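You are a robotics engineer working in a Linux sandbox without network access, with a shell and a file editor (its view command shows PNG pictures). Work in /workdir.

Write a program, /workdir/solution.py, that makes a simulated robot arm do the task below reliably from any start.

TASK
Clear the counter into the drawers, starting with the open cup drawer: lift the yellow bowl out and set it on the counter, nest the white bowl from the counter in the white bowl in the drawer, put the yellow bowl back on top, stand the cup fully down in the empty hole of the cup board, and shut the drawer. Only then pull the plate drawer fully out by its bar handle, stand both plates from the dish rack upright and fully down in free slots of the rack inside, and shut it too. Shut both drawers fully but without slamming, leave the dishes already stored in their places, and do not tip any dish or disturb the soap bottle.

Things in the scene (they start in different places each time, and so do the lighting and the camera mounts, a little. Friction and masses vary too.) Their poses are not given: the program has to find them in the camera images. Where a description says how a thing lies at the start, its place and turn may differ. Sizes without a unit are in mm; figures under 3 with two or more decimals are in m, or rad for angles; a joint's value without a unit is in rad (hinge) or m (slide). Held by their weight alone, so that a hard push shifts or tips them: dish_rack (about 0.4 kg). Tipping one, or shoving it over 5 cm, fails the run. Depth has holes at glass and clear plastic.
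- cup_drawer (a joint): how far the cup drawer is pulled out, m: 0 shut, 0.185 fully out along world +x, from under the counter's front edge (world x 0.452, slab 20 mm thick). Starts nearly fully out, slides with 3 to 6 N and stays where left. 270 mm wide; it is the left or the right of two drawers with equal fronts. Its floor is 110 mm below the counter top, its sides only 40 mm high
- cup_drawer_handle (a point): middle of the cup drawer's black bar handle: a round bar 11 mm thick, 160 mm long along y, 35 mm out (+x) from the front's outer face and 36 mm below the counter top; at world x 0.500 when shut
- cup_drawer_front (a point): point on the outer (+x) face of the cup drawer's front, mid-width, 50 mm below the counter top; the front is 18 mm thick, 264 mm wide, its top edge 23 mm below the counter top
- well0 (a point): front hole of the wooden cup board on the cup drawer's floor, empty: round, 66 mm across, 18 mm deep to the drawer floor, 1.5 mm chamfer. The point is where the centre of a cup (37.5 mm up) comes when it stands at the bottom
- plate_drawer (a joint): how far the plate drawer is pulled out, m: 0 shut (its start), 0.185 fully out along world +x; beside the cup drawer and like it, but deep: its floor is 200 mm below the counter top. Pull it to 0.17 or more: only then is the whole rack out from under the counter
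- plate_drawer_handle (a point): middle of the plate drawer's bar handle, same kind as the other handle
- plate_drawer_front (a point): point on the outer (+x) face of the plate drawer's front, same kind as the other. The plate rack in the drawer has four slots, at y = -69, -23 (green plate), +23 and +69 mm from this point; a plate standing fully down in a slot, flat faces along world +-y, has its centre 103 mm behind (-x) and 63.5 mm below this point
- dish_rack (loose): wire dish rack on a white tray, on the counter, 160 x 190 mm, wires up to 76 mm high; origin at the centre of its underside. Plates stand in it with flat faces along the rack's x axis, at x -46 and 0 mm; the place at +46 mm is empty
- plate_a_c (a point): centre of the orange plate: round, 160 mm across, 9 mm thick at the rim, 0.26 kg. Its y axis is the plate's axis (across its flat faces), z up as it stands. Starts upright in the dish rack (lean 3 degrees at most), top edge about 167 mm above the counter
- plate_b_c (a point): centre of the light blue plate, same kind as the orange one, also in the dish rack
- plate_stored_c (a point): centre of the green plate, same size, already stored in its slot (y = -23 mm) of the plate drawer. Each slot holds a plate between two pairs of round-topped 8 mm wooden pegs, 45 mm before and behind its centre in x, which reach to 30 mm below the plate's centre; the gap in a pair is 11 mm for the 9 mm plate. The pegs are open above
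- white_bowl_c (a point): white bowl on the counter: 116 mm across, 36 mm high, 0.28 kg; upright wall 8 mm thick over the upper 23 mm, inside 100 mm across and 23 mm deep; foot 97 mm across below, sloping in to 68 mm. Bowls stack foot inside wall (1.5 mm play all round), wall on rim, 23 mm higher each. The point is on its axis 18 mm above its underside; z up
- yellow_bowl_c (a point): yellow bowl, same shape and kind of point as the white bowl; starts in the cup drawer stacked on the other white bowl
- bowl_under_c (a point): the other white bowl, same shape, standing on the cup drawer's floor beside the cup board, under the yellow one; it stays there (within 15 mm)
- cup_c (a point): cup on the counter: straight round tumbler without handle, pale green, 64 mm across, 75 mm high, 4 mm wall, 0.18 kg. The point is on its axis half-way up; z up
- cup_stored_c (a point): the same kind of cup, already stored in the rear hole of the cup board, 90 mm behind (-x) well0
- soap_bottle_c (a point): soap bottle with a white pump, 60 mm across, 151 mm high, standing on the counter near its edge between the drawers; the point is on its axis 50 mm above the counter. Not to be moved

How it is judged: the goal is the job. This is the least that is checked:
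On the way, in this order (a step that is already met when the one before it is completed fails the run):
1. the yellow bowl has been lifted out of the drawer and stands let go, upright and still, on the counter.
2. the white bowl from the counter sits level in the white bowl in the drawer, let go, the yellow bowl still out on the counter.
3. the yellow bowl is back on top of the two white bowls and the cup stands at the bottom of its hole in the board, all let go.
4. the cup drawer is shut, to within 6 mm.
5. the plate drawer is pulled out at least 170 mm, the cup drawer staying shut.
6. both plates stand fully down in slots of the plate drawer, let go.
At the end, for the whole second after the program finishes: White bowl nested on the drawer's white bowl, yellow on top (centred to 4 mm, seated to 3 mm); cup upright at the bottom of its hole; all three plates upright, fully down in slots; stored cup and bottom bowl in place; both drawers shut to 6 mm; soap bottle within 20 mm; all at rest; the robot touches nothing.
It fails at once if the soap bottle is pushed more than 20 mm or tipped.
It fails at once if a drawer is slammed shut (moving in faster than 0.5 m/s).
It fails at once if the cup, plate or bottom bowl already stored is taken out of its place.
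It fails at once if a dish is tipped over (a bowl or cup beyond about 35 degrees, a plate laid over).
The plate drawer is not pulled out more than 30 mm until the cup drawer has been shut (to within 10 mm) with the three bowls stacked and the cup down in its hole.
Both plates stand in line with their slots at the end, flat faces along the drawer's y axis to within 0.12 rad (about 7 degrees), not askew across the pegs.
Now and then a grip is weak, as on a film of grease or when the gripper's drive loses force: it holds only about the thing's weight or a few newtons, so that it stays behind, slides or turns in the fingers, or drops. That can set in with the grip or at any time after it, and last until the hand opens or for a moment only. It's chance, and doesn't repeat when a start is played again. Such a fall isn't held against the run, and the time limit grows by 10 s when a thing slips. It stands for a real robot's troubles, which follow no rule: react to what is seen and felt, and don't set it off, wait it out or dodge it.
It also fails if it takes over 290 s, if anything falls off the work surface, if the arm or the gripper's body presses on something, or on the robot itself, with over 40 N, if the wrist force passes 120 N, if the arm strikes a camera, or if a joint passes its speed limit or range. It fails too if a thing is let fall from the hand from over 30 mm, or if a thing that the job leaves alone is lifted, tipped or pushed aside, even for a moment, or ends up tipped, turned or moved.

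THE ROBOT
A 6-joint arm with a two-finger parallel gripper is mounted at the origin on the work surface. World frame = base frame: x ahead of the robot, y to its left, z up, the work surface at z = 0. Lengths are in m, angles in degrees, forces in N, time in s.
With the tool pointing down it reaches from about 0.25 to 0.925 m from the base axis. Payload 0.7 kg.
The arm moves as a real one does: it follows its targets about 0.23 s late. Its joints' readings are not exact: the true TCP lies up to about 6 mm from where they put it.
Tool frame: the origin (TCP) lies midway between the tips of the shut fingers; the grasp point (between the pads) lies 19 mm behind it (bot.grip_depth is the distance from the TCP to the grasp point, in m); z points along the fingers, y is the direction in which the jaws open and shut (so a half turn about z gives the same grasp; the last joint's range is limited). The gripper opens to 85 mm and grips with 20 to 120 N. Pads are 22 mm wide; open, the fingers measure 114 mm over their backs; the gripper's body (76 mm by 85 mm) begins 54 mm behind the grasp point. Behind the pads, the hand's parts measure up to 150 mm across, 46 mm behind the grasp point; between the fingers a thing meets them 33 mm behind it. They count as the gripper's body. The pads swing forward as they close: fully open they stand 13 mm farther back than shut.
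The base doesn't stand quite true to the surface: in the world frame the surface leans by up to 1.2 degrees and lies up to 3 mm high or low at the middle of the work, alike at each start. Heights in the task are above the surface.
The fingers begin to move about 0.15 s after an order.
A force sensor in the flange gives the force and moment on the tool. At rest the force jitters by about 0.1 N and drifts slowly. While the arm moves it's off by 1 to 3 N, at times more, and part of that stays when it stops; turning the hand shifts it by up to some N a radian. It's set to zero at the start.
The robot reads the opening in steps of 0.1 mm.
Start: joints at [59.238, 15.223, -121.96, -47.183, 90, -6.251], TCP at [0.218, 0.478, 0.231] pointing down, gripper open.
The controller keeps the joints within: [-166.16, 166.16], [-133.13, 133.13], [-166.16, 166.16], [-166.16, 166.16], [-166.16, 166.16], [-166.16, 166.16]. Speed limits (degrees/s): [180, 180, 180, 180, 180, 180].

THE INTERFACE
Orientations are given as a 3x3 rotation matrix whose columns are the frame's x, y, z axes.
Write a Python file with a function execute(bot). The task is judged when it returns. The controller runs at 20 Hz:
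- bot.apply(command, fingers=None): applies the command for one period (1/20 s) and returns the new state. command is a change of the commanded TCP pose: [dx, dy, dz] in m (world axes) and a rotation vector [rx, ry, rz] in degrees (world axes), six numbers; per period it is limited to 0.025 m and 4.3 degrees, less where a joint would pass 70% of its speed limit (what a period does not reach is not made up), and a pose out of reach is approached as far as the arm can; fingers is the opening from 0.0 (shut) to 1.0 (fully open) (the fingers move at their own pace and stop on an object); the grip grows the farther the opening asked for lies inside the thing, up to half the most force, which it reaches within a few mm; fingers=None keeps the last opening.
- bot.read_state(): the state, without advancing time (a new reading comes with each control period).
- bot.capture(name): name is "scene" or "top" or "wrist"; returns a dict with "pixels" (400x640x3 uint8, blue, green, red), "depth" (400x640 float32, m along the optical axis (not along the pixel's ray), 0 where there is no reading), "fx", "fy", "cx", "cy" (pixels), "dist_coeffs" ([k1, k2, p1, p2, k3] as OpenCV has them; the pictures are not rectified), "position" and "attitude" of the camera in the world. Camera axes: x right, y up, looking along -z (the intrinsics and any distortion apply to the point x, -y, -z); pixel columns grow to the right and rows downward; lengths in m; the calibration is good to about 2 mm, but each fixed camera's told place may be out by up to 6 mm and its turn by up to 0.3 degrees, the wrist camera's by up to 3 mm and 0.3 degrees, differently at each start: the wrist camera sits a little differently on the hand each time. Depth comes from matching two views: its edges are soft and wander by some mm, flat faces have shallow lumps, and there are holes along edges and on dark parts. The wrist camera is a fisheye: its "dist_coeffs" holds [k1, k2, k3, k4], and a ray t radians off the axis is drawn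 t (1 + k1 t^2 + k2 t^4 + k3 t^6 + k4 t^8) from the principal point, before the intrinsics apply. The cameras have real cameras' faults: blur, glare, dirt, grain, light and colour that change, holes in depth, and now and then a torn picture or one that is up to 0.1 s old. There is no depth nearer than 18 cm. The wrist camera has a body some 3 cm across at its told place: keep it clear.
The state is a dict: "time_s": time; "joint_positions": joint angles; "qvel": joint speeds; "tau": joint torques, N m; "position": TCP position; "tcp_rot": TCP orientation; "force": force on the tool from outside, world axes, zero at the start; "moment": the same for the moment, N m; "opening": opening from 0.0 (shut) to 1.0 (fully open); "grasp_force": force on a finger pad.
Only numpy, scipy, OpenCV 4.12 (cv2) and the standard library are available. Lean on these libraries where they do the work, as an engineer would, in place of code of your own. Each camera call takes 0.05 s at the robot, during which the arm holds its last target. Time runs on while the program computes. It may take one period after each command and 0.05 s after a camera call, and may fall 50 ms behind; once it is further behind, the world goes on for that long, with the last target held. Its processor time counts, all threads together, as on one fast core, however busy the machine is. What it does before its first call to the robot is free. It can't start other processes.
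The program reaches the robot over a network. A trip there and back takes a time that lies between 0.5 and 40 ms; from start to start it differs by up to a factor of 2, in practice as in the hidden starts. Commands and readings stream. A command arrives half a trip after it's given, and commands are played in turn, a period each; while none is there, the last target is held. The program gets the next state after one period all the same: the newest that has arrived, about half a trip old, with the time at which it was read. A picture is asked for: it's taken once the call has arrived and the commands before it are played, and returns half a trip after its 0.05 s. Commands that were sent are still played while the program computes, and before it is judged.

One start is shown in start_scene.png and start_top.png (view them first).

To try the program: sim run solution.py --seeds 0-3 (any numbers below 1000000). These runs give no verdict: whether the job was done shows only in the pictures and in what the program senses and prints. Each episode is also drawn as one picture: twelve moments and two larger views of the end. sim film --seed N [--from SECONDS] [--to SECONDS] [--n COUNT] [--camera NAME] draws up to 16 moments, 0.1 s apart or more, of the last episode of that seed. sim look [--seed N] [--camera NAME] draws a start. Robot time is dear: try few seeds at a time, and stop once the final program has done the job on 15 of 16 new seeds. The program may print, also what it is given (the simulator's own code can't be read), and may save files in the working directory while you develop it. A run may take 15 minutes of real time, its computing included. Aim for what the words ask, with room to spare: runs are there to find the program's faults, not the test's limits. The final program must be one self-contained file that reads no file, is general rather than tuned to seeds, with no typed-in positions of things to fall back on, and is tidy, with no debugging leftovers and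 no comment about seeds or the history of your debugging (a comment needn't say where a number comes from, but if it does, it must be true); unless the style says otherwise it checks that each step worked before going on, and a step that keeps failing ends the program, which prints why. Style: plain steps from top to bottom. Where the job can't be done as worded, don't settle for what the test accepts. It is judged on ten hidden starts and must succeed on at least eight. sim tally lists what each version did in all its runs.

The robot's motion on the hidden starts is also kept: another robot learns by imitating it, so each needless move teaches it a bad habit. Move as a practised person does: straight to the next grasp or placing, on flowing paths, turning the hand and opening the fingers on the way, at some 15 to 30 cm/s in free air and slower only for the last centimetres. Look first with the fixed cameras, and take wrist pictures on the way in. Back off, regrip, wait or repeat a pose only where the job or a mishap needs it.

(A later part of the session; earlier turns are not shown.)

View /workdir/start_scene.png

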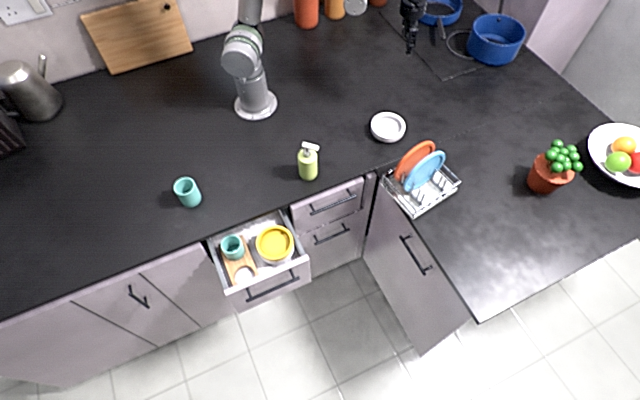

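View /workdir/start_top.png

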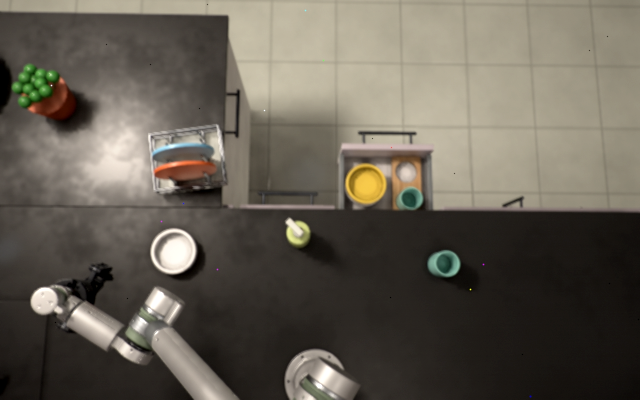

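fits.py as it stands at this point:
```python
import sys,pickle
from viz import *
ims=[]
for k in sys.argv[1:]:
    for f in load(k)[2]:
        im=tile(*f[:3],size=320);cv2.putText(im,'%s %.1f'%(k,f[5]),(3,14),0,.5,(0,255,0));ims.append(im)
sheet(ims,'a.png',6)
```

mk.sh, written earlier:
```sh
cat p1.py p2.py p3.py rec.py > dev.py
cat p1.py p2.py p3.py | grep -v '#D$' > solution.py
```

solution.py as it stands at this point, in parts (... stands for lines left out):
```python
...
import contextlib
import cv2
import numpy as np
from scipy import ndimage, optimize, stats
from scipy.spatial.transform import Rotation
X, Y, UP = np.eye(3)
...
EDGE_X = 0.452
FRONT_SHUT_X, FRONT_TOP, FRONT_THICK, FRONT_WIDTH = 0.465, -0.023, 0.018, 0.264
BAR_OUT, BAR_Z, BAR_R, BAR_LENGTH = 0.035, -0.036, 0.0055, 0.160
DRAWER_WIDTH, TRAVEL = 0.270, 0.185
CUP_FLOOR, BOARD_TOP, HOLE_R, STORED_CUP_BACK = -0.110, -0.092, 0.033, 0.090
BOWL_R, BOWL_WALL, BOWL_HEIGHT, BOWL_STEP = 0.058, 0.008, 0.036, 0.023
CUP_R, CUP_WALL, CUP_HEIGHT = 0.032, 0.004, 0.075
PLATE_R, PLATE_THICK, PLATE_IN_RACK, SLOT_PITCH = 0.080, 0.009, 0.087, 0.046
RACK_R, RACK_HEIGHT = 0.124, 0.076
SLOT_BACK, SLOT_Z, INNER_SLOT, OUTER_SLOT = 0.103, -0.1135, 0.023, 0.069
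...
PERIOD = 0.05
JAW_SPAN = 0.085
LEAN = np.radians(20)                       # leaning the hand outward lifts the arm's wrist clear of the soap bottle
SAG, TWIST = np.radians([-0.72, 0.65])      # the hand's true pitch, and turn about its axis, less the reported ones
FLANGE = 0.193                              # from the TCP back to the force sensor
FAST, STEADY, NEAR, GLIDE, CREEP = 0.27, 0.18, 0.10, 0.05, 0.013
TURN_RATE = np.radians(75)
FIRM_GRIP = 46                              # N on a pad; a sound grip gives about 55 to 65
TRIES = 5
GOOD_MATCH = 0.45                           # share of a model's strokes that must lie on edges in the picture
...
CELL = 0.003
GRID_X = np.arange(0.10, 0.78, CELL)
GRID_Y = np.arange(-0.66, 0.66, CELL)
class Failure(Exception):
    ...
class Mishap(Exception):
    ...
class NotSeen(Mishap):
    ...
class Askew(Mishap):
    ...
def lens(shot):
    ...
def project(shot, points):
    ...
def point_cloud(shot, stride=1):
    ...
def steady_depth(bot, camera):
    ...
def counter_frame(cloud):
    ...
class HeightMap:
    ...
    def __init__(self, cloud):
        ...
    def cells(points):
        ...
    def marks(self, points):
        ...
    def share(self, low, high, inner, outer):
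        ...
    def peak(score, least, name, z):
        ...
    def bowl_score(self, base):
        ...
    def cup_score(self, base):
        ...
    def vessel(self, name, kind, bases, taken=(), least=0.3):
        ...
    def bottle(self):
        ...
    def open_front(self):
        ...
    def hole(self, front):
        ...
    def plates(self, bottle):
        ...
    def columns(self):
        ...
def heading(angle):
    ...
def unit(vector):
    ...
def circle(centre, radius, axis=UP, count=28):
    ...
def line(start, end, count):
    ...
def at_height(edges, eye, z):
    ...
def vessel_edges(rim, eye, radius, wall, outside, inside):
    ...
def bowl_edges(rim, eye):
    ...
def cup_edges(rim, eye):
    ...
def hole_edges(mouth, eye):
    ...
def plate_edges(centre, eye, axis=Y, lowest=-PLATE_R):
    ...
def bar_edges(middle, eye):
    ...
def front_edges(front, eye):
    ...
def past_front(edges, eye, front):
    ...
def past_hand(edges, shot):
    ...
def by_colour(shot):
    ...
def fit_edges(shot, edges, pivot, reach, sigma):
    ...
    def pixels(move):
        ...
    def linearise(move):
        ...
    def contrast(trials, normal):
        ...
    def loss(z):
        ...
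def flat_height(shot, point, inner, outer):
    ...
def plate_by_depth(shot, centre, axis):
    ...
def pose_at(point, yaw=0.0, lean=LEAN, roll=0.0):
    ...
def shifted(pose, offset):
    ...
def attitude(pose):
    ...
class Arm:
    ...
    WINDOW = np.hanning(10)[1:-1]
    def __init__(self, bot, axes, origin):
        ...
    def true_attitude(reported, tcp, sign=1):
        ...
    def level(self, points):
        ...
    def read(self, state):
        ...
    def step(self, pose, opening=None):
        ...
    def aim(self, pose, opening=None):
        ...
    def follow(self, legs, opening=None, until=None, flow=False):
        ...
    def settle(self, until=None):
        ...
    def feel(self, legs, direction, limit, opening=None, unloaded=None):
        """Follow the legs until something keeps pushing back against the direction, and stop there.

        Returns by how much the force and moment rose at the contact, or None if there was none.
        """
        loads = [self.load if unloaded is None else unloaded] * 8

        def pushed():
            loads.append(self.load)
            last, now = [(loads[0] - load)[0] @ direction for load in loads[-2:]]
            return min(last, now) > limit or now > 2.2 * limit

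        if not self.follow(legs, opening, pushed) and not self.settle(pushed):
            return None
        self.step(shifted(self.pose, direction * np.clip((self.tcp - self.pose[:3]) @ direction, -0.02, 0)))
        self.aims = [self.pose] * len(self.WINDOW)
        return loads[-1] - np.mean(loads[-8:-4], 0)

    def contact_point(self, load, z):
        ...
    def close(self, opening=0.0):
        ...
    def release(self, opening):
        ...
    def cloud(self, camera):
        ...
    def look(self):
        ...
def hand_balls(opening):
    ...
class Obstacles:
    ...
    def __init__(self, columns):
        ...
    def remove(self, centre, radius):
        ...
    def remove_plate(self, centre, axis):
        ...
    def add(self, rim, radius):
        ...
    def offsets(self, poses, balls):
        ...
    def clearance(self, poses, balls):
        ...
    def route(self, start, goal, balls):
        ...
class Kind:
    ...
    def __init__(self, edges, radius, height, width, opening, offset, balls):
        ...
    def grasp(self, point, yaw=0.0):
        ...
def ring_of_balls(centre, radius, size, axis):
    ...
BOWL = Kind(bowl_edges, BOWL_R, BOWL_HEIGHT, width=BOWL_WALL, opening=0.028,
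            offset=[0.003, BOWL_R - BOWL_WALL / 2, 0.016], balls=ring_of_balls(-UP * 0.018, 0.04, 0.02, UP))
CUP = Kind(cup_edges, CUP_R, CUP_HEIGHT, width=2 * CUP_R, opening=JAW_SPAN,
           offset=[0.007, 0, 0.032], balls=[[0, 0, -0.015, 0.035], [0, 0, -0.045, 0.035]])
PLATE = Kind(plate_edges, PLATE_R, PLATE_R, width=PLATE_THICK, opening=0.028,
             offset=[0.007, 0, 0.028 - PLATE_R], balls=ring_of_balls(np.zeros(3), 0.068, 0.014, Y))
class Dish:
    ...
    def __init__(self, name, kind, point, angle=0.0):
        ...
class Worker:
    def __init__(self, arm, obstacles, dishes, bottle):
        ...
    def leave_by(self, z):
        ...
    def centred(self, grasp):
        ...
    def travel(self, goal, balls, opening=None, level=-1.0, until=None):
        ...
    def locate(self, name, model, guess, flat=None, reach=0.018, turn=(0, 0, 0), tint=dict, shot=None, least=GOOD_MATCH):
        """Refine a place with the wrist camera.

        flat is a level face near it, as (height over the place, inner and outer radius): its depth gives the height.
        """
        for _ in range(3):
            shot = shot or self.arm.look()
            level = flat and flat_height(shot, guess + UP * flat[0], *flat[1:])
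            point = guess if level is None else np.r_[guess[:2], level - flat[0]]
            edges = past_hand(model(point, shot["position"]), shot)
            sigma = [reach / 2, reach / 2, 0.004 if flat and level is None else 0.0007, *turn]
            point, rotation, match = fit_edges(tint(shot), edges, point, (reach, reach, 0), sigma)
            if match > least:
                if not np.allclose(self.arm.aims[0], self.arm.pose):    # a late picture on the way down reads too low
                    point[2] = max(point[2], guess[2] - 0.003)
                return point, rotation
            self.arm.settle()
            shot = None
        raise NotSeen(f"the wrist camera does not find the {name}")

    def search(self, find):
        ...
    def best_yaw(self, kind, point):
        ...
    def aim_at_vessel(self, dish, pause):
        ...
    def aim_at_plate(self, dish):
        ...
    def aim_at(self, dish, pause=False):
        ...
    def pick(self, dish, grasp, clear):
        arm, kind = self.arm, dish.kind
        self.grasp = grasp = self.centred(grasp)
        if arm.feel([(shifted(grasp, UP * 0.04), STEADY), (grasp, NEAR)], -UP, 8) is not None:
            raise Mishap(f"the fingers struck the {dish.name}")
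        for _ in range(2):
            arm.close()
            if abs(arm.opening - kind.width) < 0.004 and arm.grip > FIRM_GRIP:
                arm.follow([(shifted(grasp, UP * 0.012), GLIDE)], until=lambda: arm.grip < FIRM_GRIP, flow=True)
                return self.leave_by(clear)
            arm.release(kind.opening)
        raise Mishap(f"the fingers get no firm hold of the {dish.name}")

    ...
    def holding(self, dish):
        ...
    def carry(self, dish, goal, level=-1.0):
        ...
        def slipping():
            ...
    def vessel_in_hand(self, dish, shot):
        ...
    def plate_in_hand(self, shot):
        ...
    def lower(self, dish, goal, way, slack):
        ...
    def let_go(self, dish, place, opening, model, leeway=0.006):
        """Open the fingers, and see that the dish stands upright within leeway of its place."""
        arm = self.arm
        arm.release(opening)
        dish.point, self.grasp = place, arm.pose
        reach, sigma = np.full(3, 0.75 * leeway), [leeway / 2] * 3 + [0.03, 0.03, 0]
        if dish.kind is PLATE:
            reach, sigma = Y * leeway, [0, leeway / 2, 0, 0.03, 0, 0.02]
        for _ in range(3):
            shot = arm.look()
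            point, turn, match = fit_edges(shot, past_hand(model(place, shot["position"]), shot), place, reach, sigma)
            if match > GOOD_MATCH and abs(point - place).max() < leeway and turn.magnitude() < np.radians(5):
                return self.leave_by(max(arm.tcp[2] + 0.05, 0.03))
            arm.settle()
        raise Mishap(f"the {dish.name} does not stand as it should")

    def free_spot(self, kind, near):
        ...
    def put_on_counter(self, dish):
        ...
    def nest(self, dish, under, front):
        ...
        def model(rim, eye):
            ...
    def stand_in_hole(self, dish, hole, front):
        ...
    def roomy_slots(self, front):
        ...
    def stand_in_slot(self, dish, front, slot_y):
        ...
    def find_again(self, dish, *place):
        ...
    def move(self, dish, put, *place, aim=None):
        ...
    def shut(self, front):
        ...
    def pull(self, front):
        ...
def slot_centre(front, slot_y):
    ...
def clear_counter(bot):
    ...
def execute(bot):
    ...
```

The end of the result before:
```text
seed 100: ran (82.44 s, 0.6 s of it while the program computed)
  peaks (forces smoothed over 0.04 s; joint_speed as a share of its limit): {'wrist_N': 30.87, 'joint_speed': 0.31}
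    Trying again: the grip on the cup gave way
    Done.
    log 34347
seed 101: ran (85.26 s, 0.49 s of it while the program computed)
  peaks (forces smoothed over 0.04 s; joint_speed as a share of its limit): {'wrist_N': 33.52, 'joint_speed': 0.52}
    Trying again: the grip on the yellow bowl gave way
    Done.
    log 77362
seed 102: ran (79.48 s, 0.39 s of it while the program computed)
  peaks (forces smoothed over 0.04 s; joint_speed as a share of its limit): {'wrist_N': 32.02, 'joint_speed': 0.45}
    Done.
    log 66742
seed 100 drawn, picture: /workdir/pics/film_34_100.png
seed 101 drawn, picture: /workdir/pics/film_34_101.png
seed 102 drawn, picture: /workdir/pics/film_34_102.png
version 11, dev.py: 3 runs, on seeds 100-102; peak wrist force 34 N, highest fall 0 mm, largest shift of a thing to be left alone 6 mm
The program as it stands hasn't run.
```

```bash
cd /workdir; cat o.txt | cut -c1-150 | head -130
```

View /workdir/pics/film_34_100.png

```text
seed 100: ran (82.44 s, 0.6 s of it while the program computed)
  peaks (forces smoothed over 0.04 s; joint_speed as a share of its limit): {'wrist_N': 30.87, 'joint_speed': 0.31}
  printed:
    4.4 yellow bowl [ 0.5326 -0.1409 -0.0551] [ 0.0006  0.0121 -0.0041] [-0.  -0.6 -0. ] 0.74
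    6.1 closed 0.0068 54.376 [-3.3394  0.9282  3.6629]
    8.4 in hand yellow bowl [-0.0013  0.0009 -0.0014] [-0.2 -0.4  0. ] 0.75 0.0068 54.4217
    10.0 lower [ 0.0005 -0.0006 -0.0009] [-2.5478 -0.1024 12.7329]
    10.4 let go yellow bowl [ 0.3102 -0.1305  0.0321] [ 0.0002 -0.0005  0.0001] [-0.1  0.2  0. ] 0.63
    10.4 yaw -2.0 0.07
    11.9 white bowl [ 0.3506 -0.3145  0.0309] [-0.002   0.0004 -0.001 ] [ 0.3 -0.1 -0. ] 0.82
    13.6 closed 0.0068 55.2529 [-2.5992  1.3097  2.0931]
    15.5 in hand white bowl [-0.0011  0.0007 -0.0008] [-0.8  0.5 -0. ] 0.86 0.0068 55.2157
    15.5 bottom bowl [ 0.5327 -0.1409 -0.0778] [0.0002 0.0001 0.0003] [ 0.  0. -0.] 0.76
    17.4 lower [ 0.0018  0.0004 -0.0011] [-2.0743 -0.0388 11.5008]
    17.7 let go white bowl [ 0.5339 -0.141  -0.0554] [ 0.0012 -0.0001 -0.0006] [ 0.1 -0.5 -0. ] 0.7
    17.7 yaw 2.0 0.069
    19.7 yellow bowl [ 0.3114 -0.1314  0.0331] [ 0.0014 -0.0014  0.0012] [0.1 0.2 0. ] 0.75
    21.3 closed 0.0068 56.0239 [-2.4892  0.5352  2.2062]
    23.1 in hand yellow bowl [-0.001   0.0008 -0.0016] [-0.4  0.2  0. ] 0.77 0.0068 55.8618
    23.1 white bowl [ 0.5351 -0.1418 -0.0551] [ 0.0023 -0.001  -0.0004] [ 0. -0.  0.] 0.58
    24.9 lower [ 0.0014 -0.0003 -0.0005] [-1.9992  0.4676 11.2746]
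    25.2 let go yellow bowl [ 0.5345 -0.1421 -0.0323] [-0.0005 -0.0003 -0.0002] [ 0.  -0.1  0. ] 0.67
    25.2 yaw -21.0 0.025
    28.2 cup [0.3689 0.2952 0.0721] [-0.0016 -0.0049  0.0011] [ 0.1 -0.4 -0. ] 0.87
    29.9 closed 0.0629 62.2876 [-4.7173  0.9253 17.3175]
    Trying again: the grip on the cup gave way
    30.5 yaw -21.0 0.029
    32.6 cup [0.3691 0.2948 0.0723] [ 0.0001 -0.0004  0.0003] [ 0.1 -0.2 -0. ] 0.9
    34.3 closed 0.0617 67.4179 [-4.6039  1.6978  9.5597]
    38.2 in hand cup [ 0.0001  0.0012 -0.0009] [-0.4 -0.5 -0. ] 0.82 0.0617 66.2915
    38.3 hole [ 0.5785 -0.2668 -0.096 ] [0.0039 0.0001 0.0001] [ 0. -0.  0.] 1.0
    41.8 lower [ 0.0016  0.0002 -0.0004] [-4.0941  4.0312 14.2119]
    42.1 let go cup [ 0.5779 -0.2662 -0.0403] [-0.0006  0.0006 -0.0013] [-0.4  0.8  0. ] 0.87
    46.6 shut [-0.0017  0.0003  0.0008] [ 12.0989   0.9212 -12.0991]
    49.2 handle [ 0.4971  0.0843 -0.0392] [-0.0029  0.0023  0.0009] [-0.  0. -0.] 0.93
    50.7 closed 0.0103 15.6852 [ 0.9634 -0.3747  1.9019]
    53.2 pull [-0.005   0.0009  0.0002] [-13.4309  -1.2548  12.4881]
    53.4 slots 0.0267 0.07
    55.7    arc 554 0.135
    55.7 by depth (array([ 0.0031, -0.0024,  0.0003]), np.float64(-0.2))
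    57.4 closed 0.0081 60.1307 [-0.7621  1.4765  4.1604]
    60.5 in hand plate [-0.     -0.0005 -0.    ] [0.1 0.  0.1] 0.84 0.0081 59.3339
    60.5 drawer front [ 0.6466  0.0857 -0.0274] [ 0.0016  0.0014 -0.0012] [ 0.  -0.   0.1] 0.91
    63.8 lower [0.0004 0.0003 0.0014] [-4.6626  0.0857 13.021 ]
    64.1 let go plate [ 0.5435  0.1081 -0.1179] [-0.     -0.0005  0.    ] [0.2 0.  0.1] 1.0
    66.5    arc 535 0.131
    66.5 by depth (array([ 0.0015, -0.0034,  0.0005]), np.float64(-0.4))
    68.1 closed 0.0081 59.3375 [0.3091 1.052  2.9237]
    71.0 in hand plate [-0.     -0.0002 -0.    ] [ 0.2 -0.  -0. ] 1.0 0.0081 58.7048
    71.1 drawer front [ 0.6466  0.0853 -0.0272] [-0.     -0.0004  0.0002] [ 0.  -0.   0.1] 0.89
    74.4 lower [0.0005 0.0004 0.0015] [-5.381  -0.5551 14.5907]
    74.7 let go plate [ 0.5435  0.1539 -0.1177] [-0.     -0.0004 -0.    ] [ 0.3 -0.   0.1] 0.94
    79.5 shut [-0.0029  0.0003  0.001 ] [ 12.0608   0.8356 -13.3706]
    Done.
    log 34347
seed 101: ran (85.26 s, 0.49 s of it while the program computed)
  peaks (forces smoothed over 0.04 s; joint_speed as a share of its limit): {'wrist_N': 33.52, 'joint_speed': 0.52}
  printed:
    3.5 yellow bowl [ 0.5327  0.139  -0.0532] [-0.0083  0.001  -0.0022] [ 0.1  0.3 -0. ] 0.75
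    5.3 closed 0.0071 57.6544 [ 2.7694 -1.0144  1.81  ]
    Trying again: the grip on the yellow bowl gave way
    8.0 yellow bowl [ 0.5332  0.1384 -0.0529] [ 0.0006 -0.0006  0.0003] [ 0.   0.2 -0. ] 0.72
    9.7 closed 0.0071 57.6176 [2.4973 0.0138 1.4426]
    12.6 in hand yellow bowl [-0.0005 -0.0002 -0.0012] [ 0.5  1.4 -0. ] 0.79 0.0071 57.6049
    14.2 lower [ 0.001  -0.0006 -0.0007] [-2.38   -0.6897 14.2008]
    14.5 let go yellow bowl [ 0.3705 -0.0899  0.0342] [0.0005 0.0001 0.0004] [ 0.2  1.9 -0. ] 0.79
    14.5 yaw 2.0 0.07
    16.5 white bowl [ 0.3561 -0.3886  0.0333] [ 0.0035  0.0034 -0.0005] [0.3 0.1 0. ] 0.72
    18.2 closed 0.0069 56.9218 [ 2.5885 -0.8925  1.0845]
    21.3 in hand white bowl [-0.0013 -0.0002 -0.0026] [0.3 1.8 0. ] 0.67 0.0068 57.0586
    21.3 bottom bowl [ 0.5338  0.1393 -0.0754] [0.0011 0.0003 0.0008] [0. 0. 0.] 0.68
    23.2 lower [ 0.0011  0.0008 -0.0023] [-2.3291 -0.96   10.2437]
    23.5 let go white bowl [ 0.5356  0.14   -0.0533] [ 0.0018  0.0007 -0.0009] [0.3 0.6 0. ] 0.6
    23.5 yaw 1.0 0.07
    25.7 yellow bowl [ 0.3713 -0.0907  0.0343] [ 0.0013 -0.0007  0.0005] [ 0.3  0.3 -0. ] 0.74
    27.3 closed 0.0071 57.4833 [3.2035 0.1303 0.4317]
    29.8 in hand yellow bowl [-0.0021  0.0011 -0.0063] [ 1.3  2.9 -0. ] 0.66 0.0069 58.8376
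    29.8 white bowl [ 0.5368  0.1401 -0.0523] [0.003  0.0008 0.    ] [-0. -0.  0.] 0.62
    31.8 lower [ 0.0015  0.0001 -0.0044] [-1.527  -1.5812  9.392 ]
    32.1 let go yellow bowl [ 0.5372  0.1396 -0.0305] [ 0.0004 -0.0005 -0.0012] [ 0.4  1.7 -0. ] 0.73
    32.1 yaw -3.0 0.028
    34.2 cup [0.3437 0.258  0.0737] [ 0.     -0.004   0.0009] [ 0.2  0.2 -0. ] 0.95
    35.9 closed 0.0621 63.0583 [ 1.4149 -1.2553 16.6329]
    38.5 in hand cup [ 0.0002 -0.0007 -0.0003] [ 0.9 -0.3  0. ] 0.84 0.062 65.5565
    38.5 hole [ 0.5783  0.0148 -0.0935] [0.0067 0.0018 0.0007] [ 0. -0.  0.] 1.0
    42.0 lower [ 0.0009  0.0007 -0.0003] [-3.3326  1.5471 11.4275]
    42.3 let go cup [ 0.5777  0.0147 -0.0379] [-0.0007 -0.0001 -0.0014] [-0.2  0.6 -0. ] 0.91
    46.8 shut [-0.0027  0.0003  0.0007] [ 10.4992   0.7974 -11.1686]
    49.4 handle [ 0.4982 -0.2058 -0.0379] [-0.0018 -0.0078  0.0003] [0. 0. 0.] 0.93
    50.9 closed 0.0103 15.464 [-2.5621  4.9203  5.7655]
    53.6 pull [-0.0026  0.0002 -0.0001] [-14.0403   2.3017  12.2598]
    53.8 slots 0.07 0.07
    57.0    arc 521 0.128
    57.0 by depth (array([ 0.0092,  0.0006, -0.0003]), np.float64(0.5))
    58.7 closed 0.0079 59.7854 [-1.9263 -2.1053  0.5327]
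    62.3 in hand plate [-0.      0.0004 -0.    ] [ 0.1  0.  -0. ] 0.94 0.0079 59.1743
    62.3 drawer front [ 0.6479 -0.2046 -0.027 ] [ 0.0005  0.0012 -0.0021] [ 0.  -0.   0.1] 0.88
    65.6 lower [0.0005 0.     0.0023] [-4.332   0.7247 11.5834]
    65.9 let go plate [ 0.5449 -0.1822 -0.1175] [ 0.     -0.0005 -0.    ] [ 0.3 -0.   0.4] 1.0
    69.0    arc 557 0.142
    69.0 by depth (array([ 0.0063, -0.0005, -0.    ]), np.float64(0.3))
    70.7 closed 0.0079 59.5765 [-2.2984 -1.8839  0.5087]
    74.0 in hand plate [-0.      0.0001  0.    ] [0.1 0.  0.2] 0.71 0.0079 58.9874
    74.1 drawer front [ 0.6478 -0.205  -0.027 ] [-0.0001 -0.0004  0.    ] [ 0.  -0.   0.3] 0.93
    77.3 lower [ 0.0005 -0.0001  0.0022] [-5.0265  0.7836 15.2091]
    77.7 let go plate [ 0.5445 -0.1357 -0.1175] [ 0.      0.0007 -0.    ] [ 0.7 -0.   0.2] 1.0
    82.3 shut [-0.0022  0.0003  0.0007] [ 11.8605   1.0048 -11.0285]
    Done.
    log 77362
seed 102: ran (79.48 s, 0.39 s of it while the program computed)
  peaks (forces smoothed over 0.04 s; joint_speed as a share of its limit): {'wrist_N': 32.02, 'joint_speed': 0.45}
  printed:
    4.4 yellow bowl [ 0.5351 -0.1418 -0.0628] [-0.0119 -0.0038 -0.0118] [-0.1  0.1 -0. ] 0.79
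    6.2 closed 0.0074 54.7807 [0.4647 0.5915 0.2974]
    9.0 in hand yellow bowl [ 0.0011  0.0004 -0.0007] [0.  0.1 0. ] 0.79 0.0074 54.8778
    10.5 lower [ 0.0006 -0.0005  0.0005] [-1.2846 -0.599  13.365 ]
    10.9 let go yellow bowl [ 0.2703 -0.0855  0.027 ] [0.0003 0.0045 0.0028] [ 1.9  1.  -0. ] 0.72
    10.9 yaw -0.0 0.07
    12.4 white bowl [ 0.3557 -0.2442  0.0252] [0.0037 0.0026 0.001 ] [-0.2  0.1 -0. ] 0.81
    14.1 closed 0.0074 54.4613 [-0.0533  1.038   0.1817]
    15.9 in hand white bowl [ 0.001   0.0003 -0.0007] [-0.2  1.  -0. ] 0.72 0.0074 54.5107
    15.9 bottom bowl [ 0.5371 -0.1421 -0.0853] [ 0.002  -0.0003  0.0004] [ 0. -0.  0.] 0.79
    17.7 lower [ 0.0014  0.0003 -0.0008] [-1.7691  0.0306  9.3348]
    18.0 let go white bowl [ 0.5381 -0.1408 -0.0625] [ 0.001   0.0013 -0.0002] [-0.3  0.1  0. ] 0.71
    18.0 yaw 2.0 0.062
    20.2 yellow bowl [ 0.271  -0.0816  0.0258] [0.001  0.0084 0.0015] [-0.4 -0.1 -0. ] 0.83
    21.9 closed 0.0076 57.5637 [ 0.5757  0.6286 -1.4566]
    24.3 in hand yellow bowl [ 0.0011  0.0006 -0.0007] [-0.1  1.4 -0. ] 0.81 0.0076 57.5319
    24.3 white bowl [ 0.5389 -0.1407 -0.0626] [ 0.0018  0.0014 -0.0003] [-0.  0.  0.] 0.68
    26.1 lower [ 0.0008  0.0001 -0.0002] [-2.4083  0.0891  8.7699]
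```

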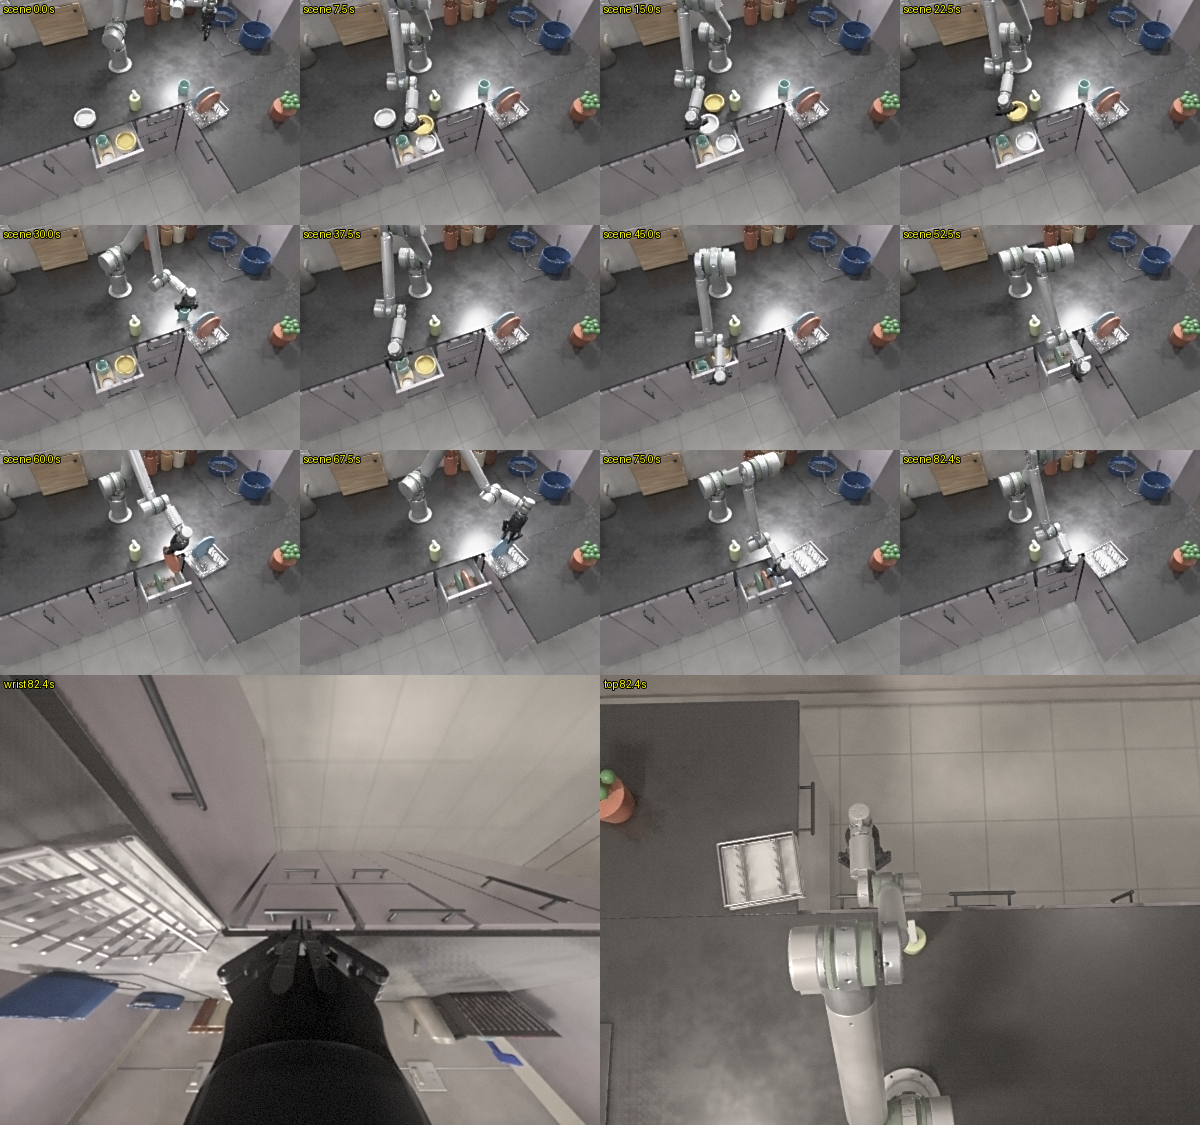

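```bash
cd /workdir; cat > tr.py <<'E'
import pickle,sys,numpy as np
np.set_printoptions(precision=1,suppress=True,linewidth=200)
log=pickle.load(open(f'data/r{sys.argv[1]}.pkl','rb'))[0]
for c,f,s in log:
    if float(sys.argv[2])<=s['time_s']<=float(sys.argv[3]): print('%.2f'%s['time_s'],s['position']*1000,'F',s['force'],'op %.1f grip %.1f'%(s['opening']*85,s['grasp_force']),f)
E
python3 tr.py 34347 29.4 30.8; echo; python3 tr.py 77362 5.1 6.6; echo; python3 tr.py 66742 10.2 11.5; python3 fits.py 66742
```

View /workdir/a.png

```text
29.43 [361.9 298.5  37.7] F [-3.   2.8  0.9] op 85.0 grip 0.0 None
29.48 [362.1 298.3  37.4] F [-2.9  2.4  1.1] op 85.0 grip 0.0 None
29.53 [362.2 298.1  37.3] F [-3.1  2.6  1.1] op 85.0 grip 0.0 0.0
29.58 [362.3 298.   37.1] F [-3.2  2.5  1.2] op 85.0 grip 0.0 0.0
29.63 [362.4 297.9  37. ] F [-2.9  2.6  1. ] op 85.0 grip 0.0 0.0
29.68 [362.4 297.9  37. ] F [-3.1  2.5  1.3] op 79.4 grip 0.0 0.0
29.73 [362.4 297.8  36.9] F [-3.1  2.4  1.3] op 72.8 grip 0.0 0.0
29.78 [362.3 297.8  36.8] F [-2.9  2.4  1.2] op 65.9 grip 0.0 0.0
29.83 [363.1 298.1  37.2] F [-6.7  0.5 18.4] op 62.9 grip 61.5 0.0
29.88 [363.2 298.1  37.3] F [-4.7  1.2 17.3] op 62.9 grip 62.3 0.0
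29.93 [363.2 298.1  37.3] F [-4.7  1.1 17.4] op 62.9 grip 62.3 None
29.98 [363.2 298.1  37.2] F [-1.7  2.8  4.1] op 62.7 grip 66.2 None
30.03 [363.1 298.   37.1] F [-2.9  2.4  1.3] op 62.7 grip 65.2 None
30.08 [363.1 298.   37.1] F [-2.9  2.3  0.4] op 64.0 grip 15.4 None
30.13 [363.1 298.   37.1] F [-2.7  2.7  1.1] op 64.1 grip 6.1 None
30.18 [362.7 297.9  36.9] F [-3.   2.8  1.2] op 63.1 grip 2.0 1.0
30.23 [362.3 297.6  36.7] F [-2.4  2.8  1.7] op 62.6 grip 5.4 1.0
30.28 [361.9 297.5  36.5] F [-2.6  2.9  1.7] op 62.6 grip 5.8 1.0
30.33 [361.4 297.2  36.3] F [-3.  2.  1.] op 68.4 grip 0.0 1.0
30.38 [361.3 297.2  36.4] F [-3.   2.2  1.2] op 75.2 grip 0.0 1.0
30.54 [361.6 297.3  37.8] F [-2.6  2.3  1. ] op 85.0 grip 0.0 1.0
30.59 [361.7 297.4  38.1] F [-2.5  2.2  0.8] op 85.0 grip 0.0 None
30.64 [361.8 297.4  38.4] F [-2.8  2.2  0.8] op 85.0 grip 0.0 None
30.69 [361.8 297.4  38.6] F [-2.8  2.1  0.8] op 85.0 grip 0.0 None
30.74 [361.8 297.4  39. ] F [-2.5  2.2  0.6] op 85.0 grip 0.0 None
30.79 [361.6 297.3  39.7] F [-2.7  2.5  0.5] op 85.0 grip 0.0 None

5.14 [530.   84.2 -70.4] F [ 3.2 -0.3 -0.6] op 14.8 grip 0.0 0.0
5.19 [530.1  84.1 -70.4] F [2.5 0.  2.7] op 7.7 grip 46.0 0.0
5.24 [530.2  84.2 -70.3] F [ 2.5 -1.1  2.1] op 7.1 grip 57.7 0.0
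5.29 [530.2  84.2 -70.3] F [ 2.8 -1.   1.8] op 7.1 grip 57.7 0.0
5.34 [530.2  84.2 -70.3] F [ 2.7 -0.9  2. ] op 7.1 grip 57.6 None
5.39 [530.2  84.2 -70.3] F [ 2.3 -1.5  2.6] op 7.1 grip 58.9 None
5.44 [530.2  84.2 -70.3] F [ 2.1 -1.3  2.9] op 7.1 grip 58.9 None
5.49 [530.2  84.2 -70.3] F [ 2.9 -0.6  0.2] op 9.0 grip 12.3 None
5.54 [530.2  84.2 -70.3] F [ 2.8 -0.5  0. ] op 9.2 grip 9.5 None
5.59 [530.2  84.2 -70.4] F [ 2.6 -0.6  0.2] op 9.2 grip 9.0 0.32941176470588235
5.64 [530.2  84.2 -70.3] F [ 2.7 -0.4 -0. ] op 9.2 grip 8.9 0.32941176470588235
5.69 [530.2  84.2 -70.3] F [ 3.  -0.4  0.3] op 9.2 grip 8.9 0.32941176470588235
5.74 [529.9  84.2 -70.4] F [ 3.3 -0.7 -0.5] op 15.1 grip 0.0 0.32941176470588235
5.79 [529.7  84.2 -70.5] F [ 3.  -0.8 -0.6] op 22.5 grip 0.0 0.32941176470588235
5.95 [529.8  84.2 -69.7] F [ 2.6 -0.7 -0.5] op 28.0 grip 0.0 0.32941176470588235
6.00 [530.   84.2 -69.3] F [ 3.  -0.6 -0.8] op 28.0 grip 0.0 None
6.05 [530.2  84.2 -68.9] F [ 2.6 -0.3 -0.7] op 28.0 grip 0.0 None
6.10 [530.3  84.2 -68.5] F [ 2.8 -0.4 -1.1] op 28.0 grip 0.0 None
6.15 [530.5  84.2 -68. ] F [ 2.8 -0.7 -0.7] op 28.0 grip 0.0 None
6.20 [530.6  84.2 -67.1] F [ 2.9 -0.3 -1.3] op 28.0 grip 0.0 None
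6.25 [530.9  84.2 -65.4] F [ 2.8 -0.3 -1.6] op 28.0 grip 0.0 None
6.30 [531.4  84.2 -62.3] F [ 3.8  0.1 -1.7] op 28.0 grip 0.0 None
6.35 [531.7  84.3 -57.8] F [ 3.5 -0.2 -1.3] op 28.0 grip 0.0 None
6.40 [531.5  84.3 -52.1] F [ 3.6 -0.6 -1.7] op 28.0 grip 0.0 None
6.45 [531.3  84.2 -45.3] F [ 3.9 -1.4 -1.7] op 28.0 grip 0.0 None
6.50 [531.4  84.2 -37.6] F [ 3.2 -0.6 -1.4] op 28.0 grip 0.0 None
6.55 [531.6  84.3 -29.3] F [ 3.5 -0.4 -1.1] op 28.0 grip 0.0 None
6.60 [531.7  84.3 -20.7] F [ 2.9 -1.  -1.2] op 28.0 grip 0.0 None

10.21 [ 266.3 -144.2   17.6] F [ 0.6  0.6 -2.4] op 7.4 grip 54.9 None
10.26 [ 266.2 -144.2   16.8] F [ 0.7  0.6 -2.6] op 7.4 grip 54.9 None
10.31 [ 266.2 -144.2   16.1] F [ 0.1  0.4 -2.7] op 7.4 grip 54.9 None
10.36 [ 266.2 -144.1   15.4] F [ 0.2  0.4 -2.5] op 7.4 grip 54.9 None
10.41 [ 266.2 -144.2   14.8] F [0.6 0.3 2.1] op 7.4 grip 55.4 None
10.46 [ 266.4 -144.6   14.4] F [-0.7  0.3 10.7] op 7.4 grip 56.7 None
10.51 [ 266.5 -144.8   14.1] F [-1.4 -0.1 17.5] op 7.4 grip 58.2 None
10.56 [ 266.6 -145.1   13.9] F [-1.8 -0.4 22.3] op 7.4 grip 59.8 0.32941176470588235
10.61 [ 266.5 -145.1   13.9] F [-1.7  0.  21.7] op 7.4 grip 59.7 0.32941176470588235
10.66 [ 266.5 -145.1   13.9] F [-1.7 -0.  21.5] op 7.4 grip 59.7 0.32941176470588235
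10.71 [ 266.2 -144.8   13.7] F [-0.  -1.8  7.6] op 13.3 grip 4.3 0.32941176470588235
10.76 [ 265.8 -144.6   13.4] F [ 0.8 -2.   6.9] op 20.7 grip 4.1 0.32941176470588235
10.93 [ 265.1 -144.1   13.5] F [1.4 0.4 3.5] op 28.0 grip 3.5 None
10.97 [ 265.  -143.8   13.6] F [1.7 0.9 2.5] op 28.0 grip 3.2 None
11.03 [ 264.8 -143.6   13.8] F [0.9 1.7 1.4] op 28.0 grip 2.7 None
11.07 [ 264.6 -143.5   14.2] F [ 1.   1.1 -0.4] op 28.0 grip 0.2 None
11.12 [ 264.5 -143.4   15. ] F [ 0.8  0.9 -0.4] op 28.0 grip 0.1 None
11.18 [ 264.1 -143.2   16.8] F [ 1.   0.6 -0.3] op 28.0 grip 0.0 None
11.22 [ 263.6 -142.9   19.7] F [ 0.6  0.6 -0.7] op 28.0 grip 0.0 None
11.28 [ 262.8 -142.4   23.8] F [ 0.6  0.8 -1.1] op 28.0 grip 0.0 None
11.32 [ 262.6 -142.3   29.2] F [ 0.7  1.3 -0.5] op 28.0 grip 0.0 None
11.38 [ 263.2 -142.9   35.5] F [ 0.1  0.8 -0.8] op 28.0 grip 0.0 None
11.43 [ 264.3 -144.4   42.2] F [ 0.5  1.7 -0.2] op 28.0 grip 0.0 0.32941176470588235
11.47 [ 266.3 -147.2   48.8] F [-0.1  2.2  0.2] op 28.0 grip 0.0 0.32941176470588235
```

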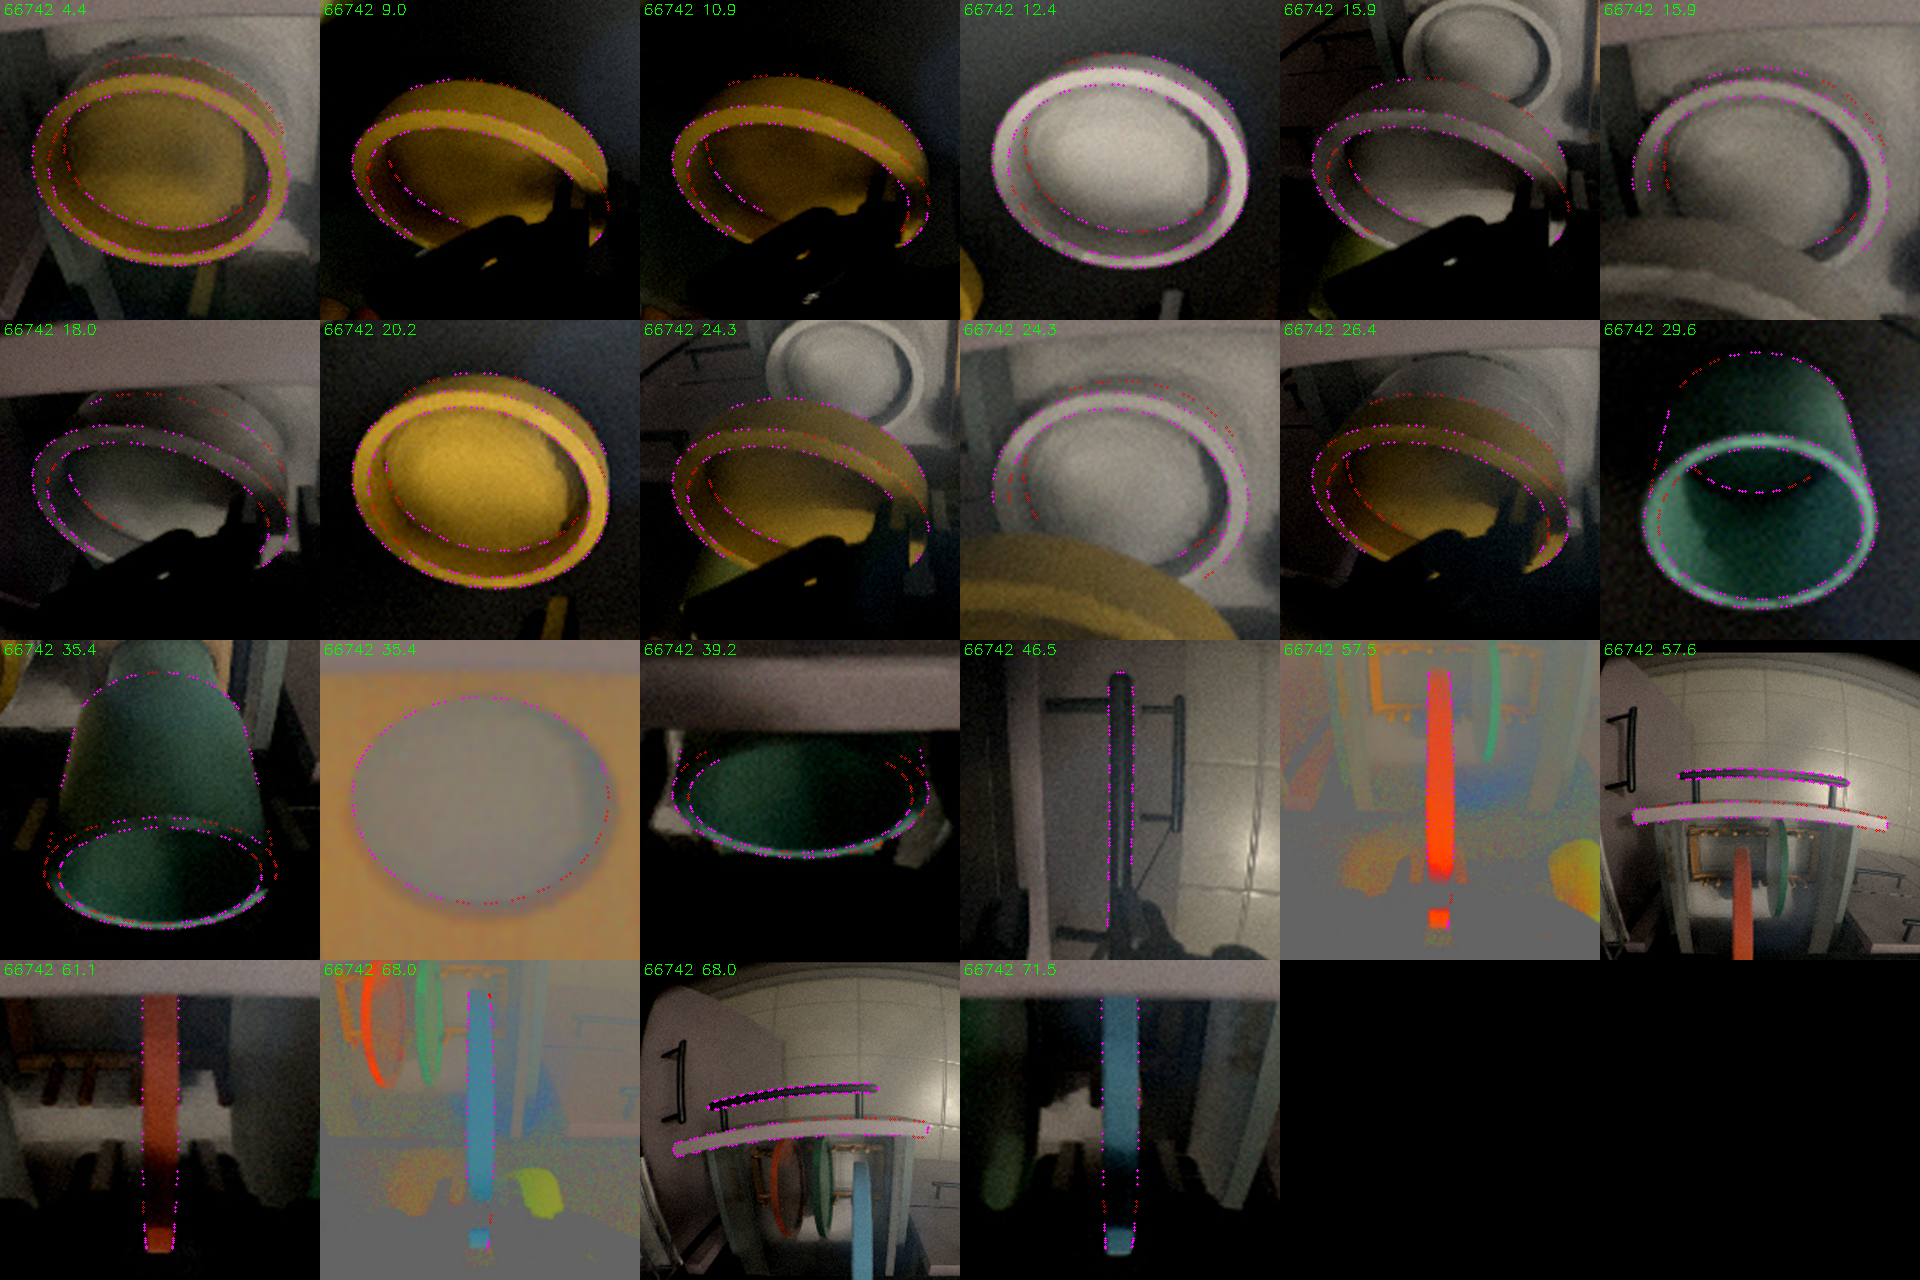

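```bash
cd /workdir; python3 - <<'E'
def sub(f,a,b):
    s=open(f).read(); assert s.count(a)==1,(a,s.count(a)); open(f,'w').write(s.replace(a,b))
sub('p3.py','''        for _ in range(2):
            arm.close()
            LOG('closed', arm.opening, arm.grip, arm.load[0]) #D
            if abs(arm.opening - kind.width) < 0.004 and arm.grip > FIRM_GRIP:
                arm.follow([(shifted(grasp, UP * 0.012), GLIDE)], until=lambda: arm.grip < FIRM_GRIP, flow=True)
                return self.leave_by(clear)
            arm.release(kind.opening)
''','''        for _ in range(3):
            arm.close()
            LOG('closed', arm.opening, arm.grip, arm.load[0]) #D
            if self.holding(dish) and arm.grip > FIRM_GRIP:
                if not arm.follow([(shifted(grasp, UP * 0.012), GLIDE)], until=lambda: arm.grip < FIRM_GRIP, flow=True):
                    return self.leave_by(clear)
                arm.follow([(grasp, GLIDE)], flow=True)
            print(f"Trying again: the grip on the {dish.name} is weak")
            arm.release(kind.opening)
''')
sub('p2.py','''        self.step(shifted(self.pose, direction * np.clip((self.tcp - self.pose[:3]) @ direction, -0.02, 0)))
''','''        ahead = np.clip((self.pose[:3] - self.tcp) @ direction, 0, 0.02)
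        self.step(shifted(self.pose, -direction * (ahead + 0.0005)))
''')
E
sh mk.sh; cat > s.py <<'E'
exec(open('off.py').read())
for k in ('97692','11072'):
    log,shots,F=load(k);d=np.sort([s[3]['depth'] for s in shots[:3]],0)
    A,o=counter_frame(point_cloud(dict(shots[2][3],depth=np.where(d[1]>0,d[1],d[2]))))
    L={round(s['t'],3):s for s in levelled(k)}
    names=[s[0] for s in shots];i=3
    while i<len(shots)-2:
        if names[i]==names[i+1]==names[i+2] and shots[i][1]==shots[i+2][1]:
            d=np.sort([s[3]['depth'] for s in shots[i:i+3]],0);c=(point_cloud(dict(shots[i+2][3],depth=np.where(d[1]>0,d[1],d[2])))-o)@A
            cn=c[(c[:,0]<EDGE_X-.02)&(abs(c[:,2])<.02),2];lv=np.median(cn) if len(cn)>100 else 0
            H=HeightMap(c-UP*lv);bases=[0.0,*np.arange(CUP_FLOOR,CUP_FLOOR+.06,BOWL_STEP/2)]
            for nm,f in (('bowl',H.bowl_score),('cup',H.cup_score)):
                print(k,names[i],round(shots[i][2]['time_s'],1),round(lv,4),nm,[(round(float(f(b).max()),2),round(float(GRID_X[np.argmax(f(b))//len(GRID_Y)]),2),round(float(GRID_Y[np.argmax(f(b))%len(GRID_Y)]),2)) for b in bases])
            i+=3
        else: i+=1
E
python3 s.py; awk 'length>120{print FILENAME": "FNR": "length}' solution.py; wc solution.py; python3 -m pyflakes solution.py
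```

```text
97692 wrist 15.1 -0.0022 bowl [(0.96, 0.37, 0.12), (0.76, 0.53, 0.15), (0.13, 0.54, 0.19), (0.08, 0.6, 0.23), (0.07, 0.51, 0.0), (0.06, 0.51, 0.0), (0.03, 0.63, 0.12)]
97692 wrist 15.1 -0.0022 cup [(0.37, 0.48, 0.36), (0.54, 0.48, 0.02), (0.54, 0.48, 0.02), (0.18, 0.47, 0.22), (0.19, 0.47, 0.22), (0.27, 0.56, 0.26), (0.37, 0.56, 0.26)]
97692 wrist 45.7 -0.0029 bowl [(0.09, 0.41, 0.4), (0.09, 0.56, 0.01), (0.04, 0.6, 0.17), (0.41, 0.53, 0.14), (0.64, 0.53, 0.14), (0.93, 0.52, 0.14), (0.37, 0.52, 0.14)]
97692 wrist 45.7 -0.0029 cup [(0.33, 0.4, 0.38), (0.53, 0.48, 0.02), (0.52, 0.48, 0.02), (0.38, 0.5, 0.13), (0.25, 0.57, 0.21), (0.25, 0.5, 0.13), (0.3, 0.57, 0.26)]
11072 wrist 16.5 -0.0037 bowl [(0.96, 0.36, -0.27), (0.74, 0.53, -0.14), (0.23, 0.54, -0.06), (0.12, 0.57, -0.08), (0.08, 0.5, -0.29), (0.1, 0.5, -0.01), (0.1, 0.5, -0.01)]
11072 wrist 16.5 -0.0037 cup [(0.23, 0.55, 0.35), (0.62, 0.49, -0.27), (0.61, 0.49, -0.27), (0.17, 0.46, -0.24), (0.2, 0.46, -0.04), (0.2, 0.46, -0.04), (0.29, 0.43, -0.11)]
11072 wrist 29.2 -0.0037 bowl [(0.86, 0.43, -0.23), (0.75, 0.53, -0.14), (0.24, 0.54, -0.06), (0.09, 0.51, -0.34), (0.16, 0.66, -0.22), (0.42, 0.66, -0.22), (0.32, 0.66, -0.23)]
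11072 wrist 29.2 -0.0037 cup [(0.21, 0.42, 0.31), (0.32, 0.49, -0.27), (0.3, 0.49, -0.27), (0.56, 0.65, -0.28), (0.57, 0.65, -0.27), (0.36, 0.65, -0.12), (0.34, 0.7, 0.28)]
11072 wrist 51.9 -0.0059 bowl [(0.06, 0.49, 0.35), (0.0, 0.73, 0.22), (0.0, 0.74, 0.22), (0.01, 0.74, 0.22), (0.01, 0.51, 0.18), (0.02, 0.51, 0.18), (0.02, 0.51, 0.18)]
11072 wrist 51.9 -0.0059 cup [(0.39, 0.58, 0.34), (0.01, 0.72, 0.25), (0.05, 0.72, 0.24), (0.18, 0.71, 0.28), (0.2, 0.71, 0.28), (0.28, 0.71, 0.28), (0.28, 0.71, 0.28)]
solution.py: 371: 126
solution.py: 444: 123
solution.py: 649: 121
solution.py: 784: 124
solution.py: 949: 122
 1048  6567 53430 solution.py
```

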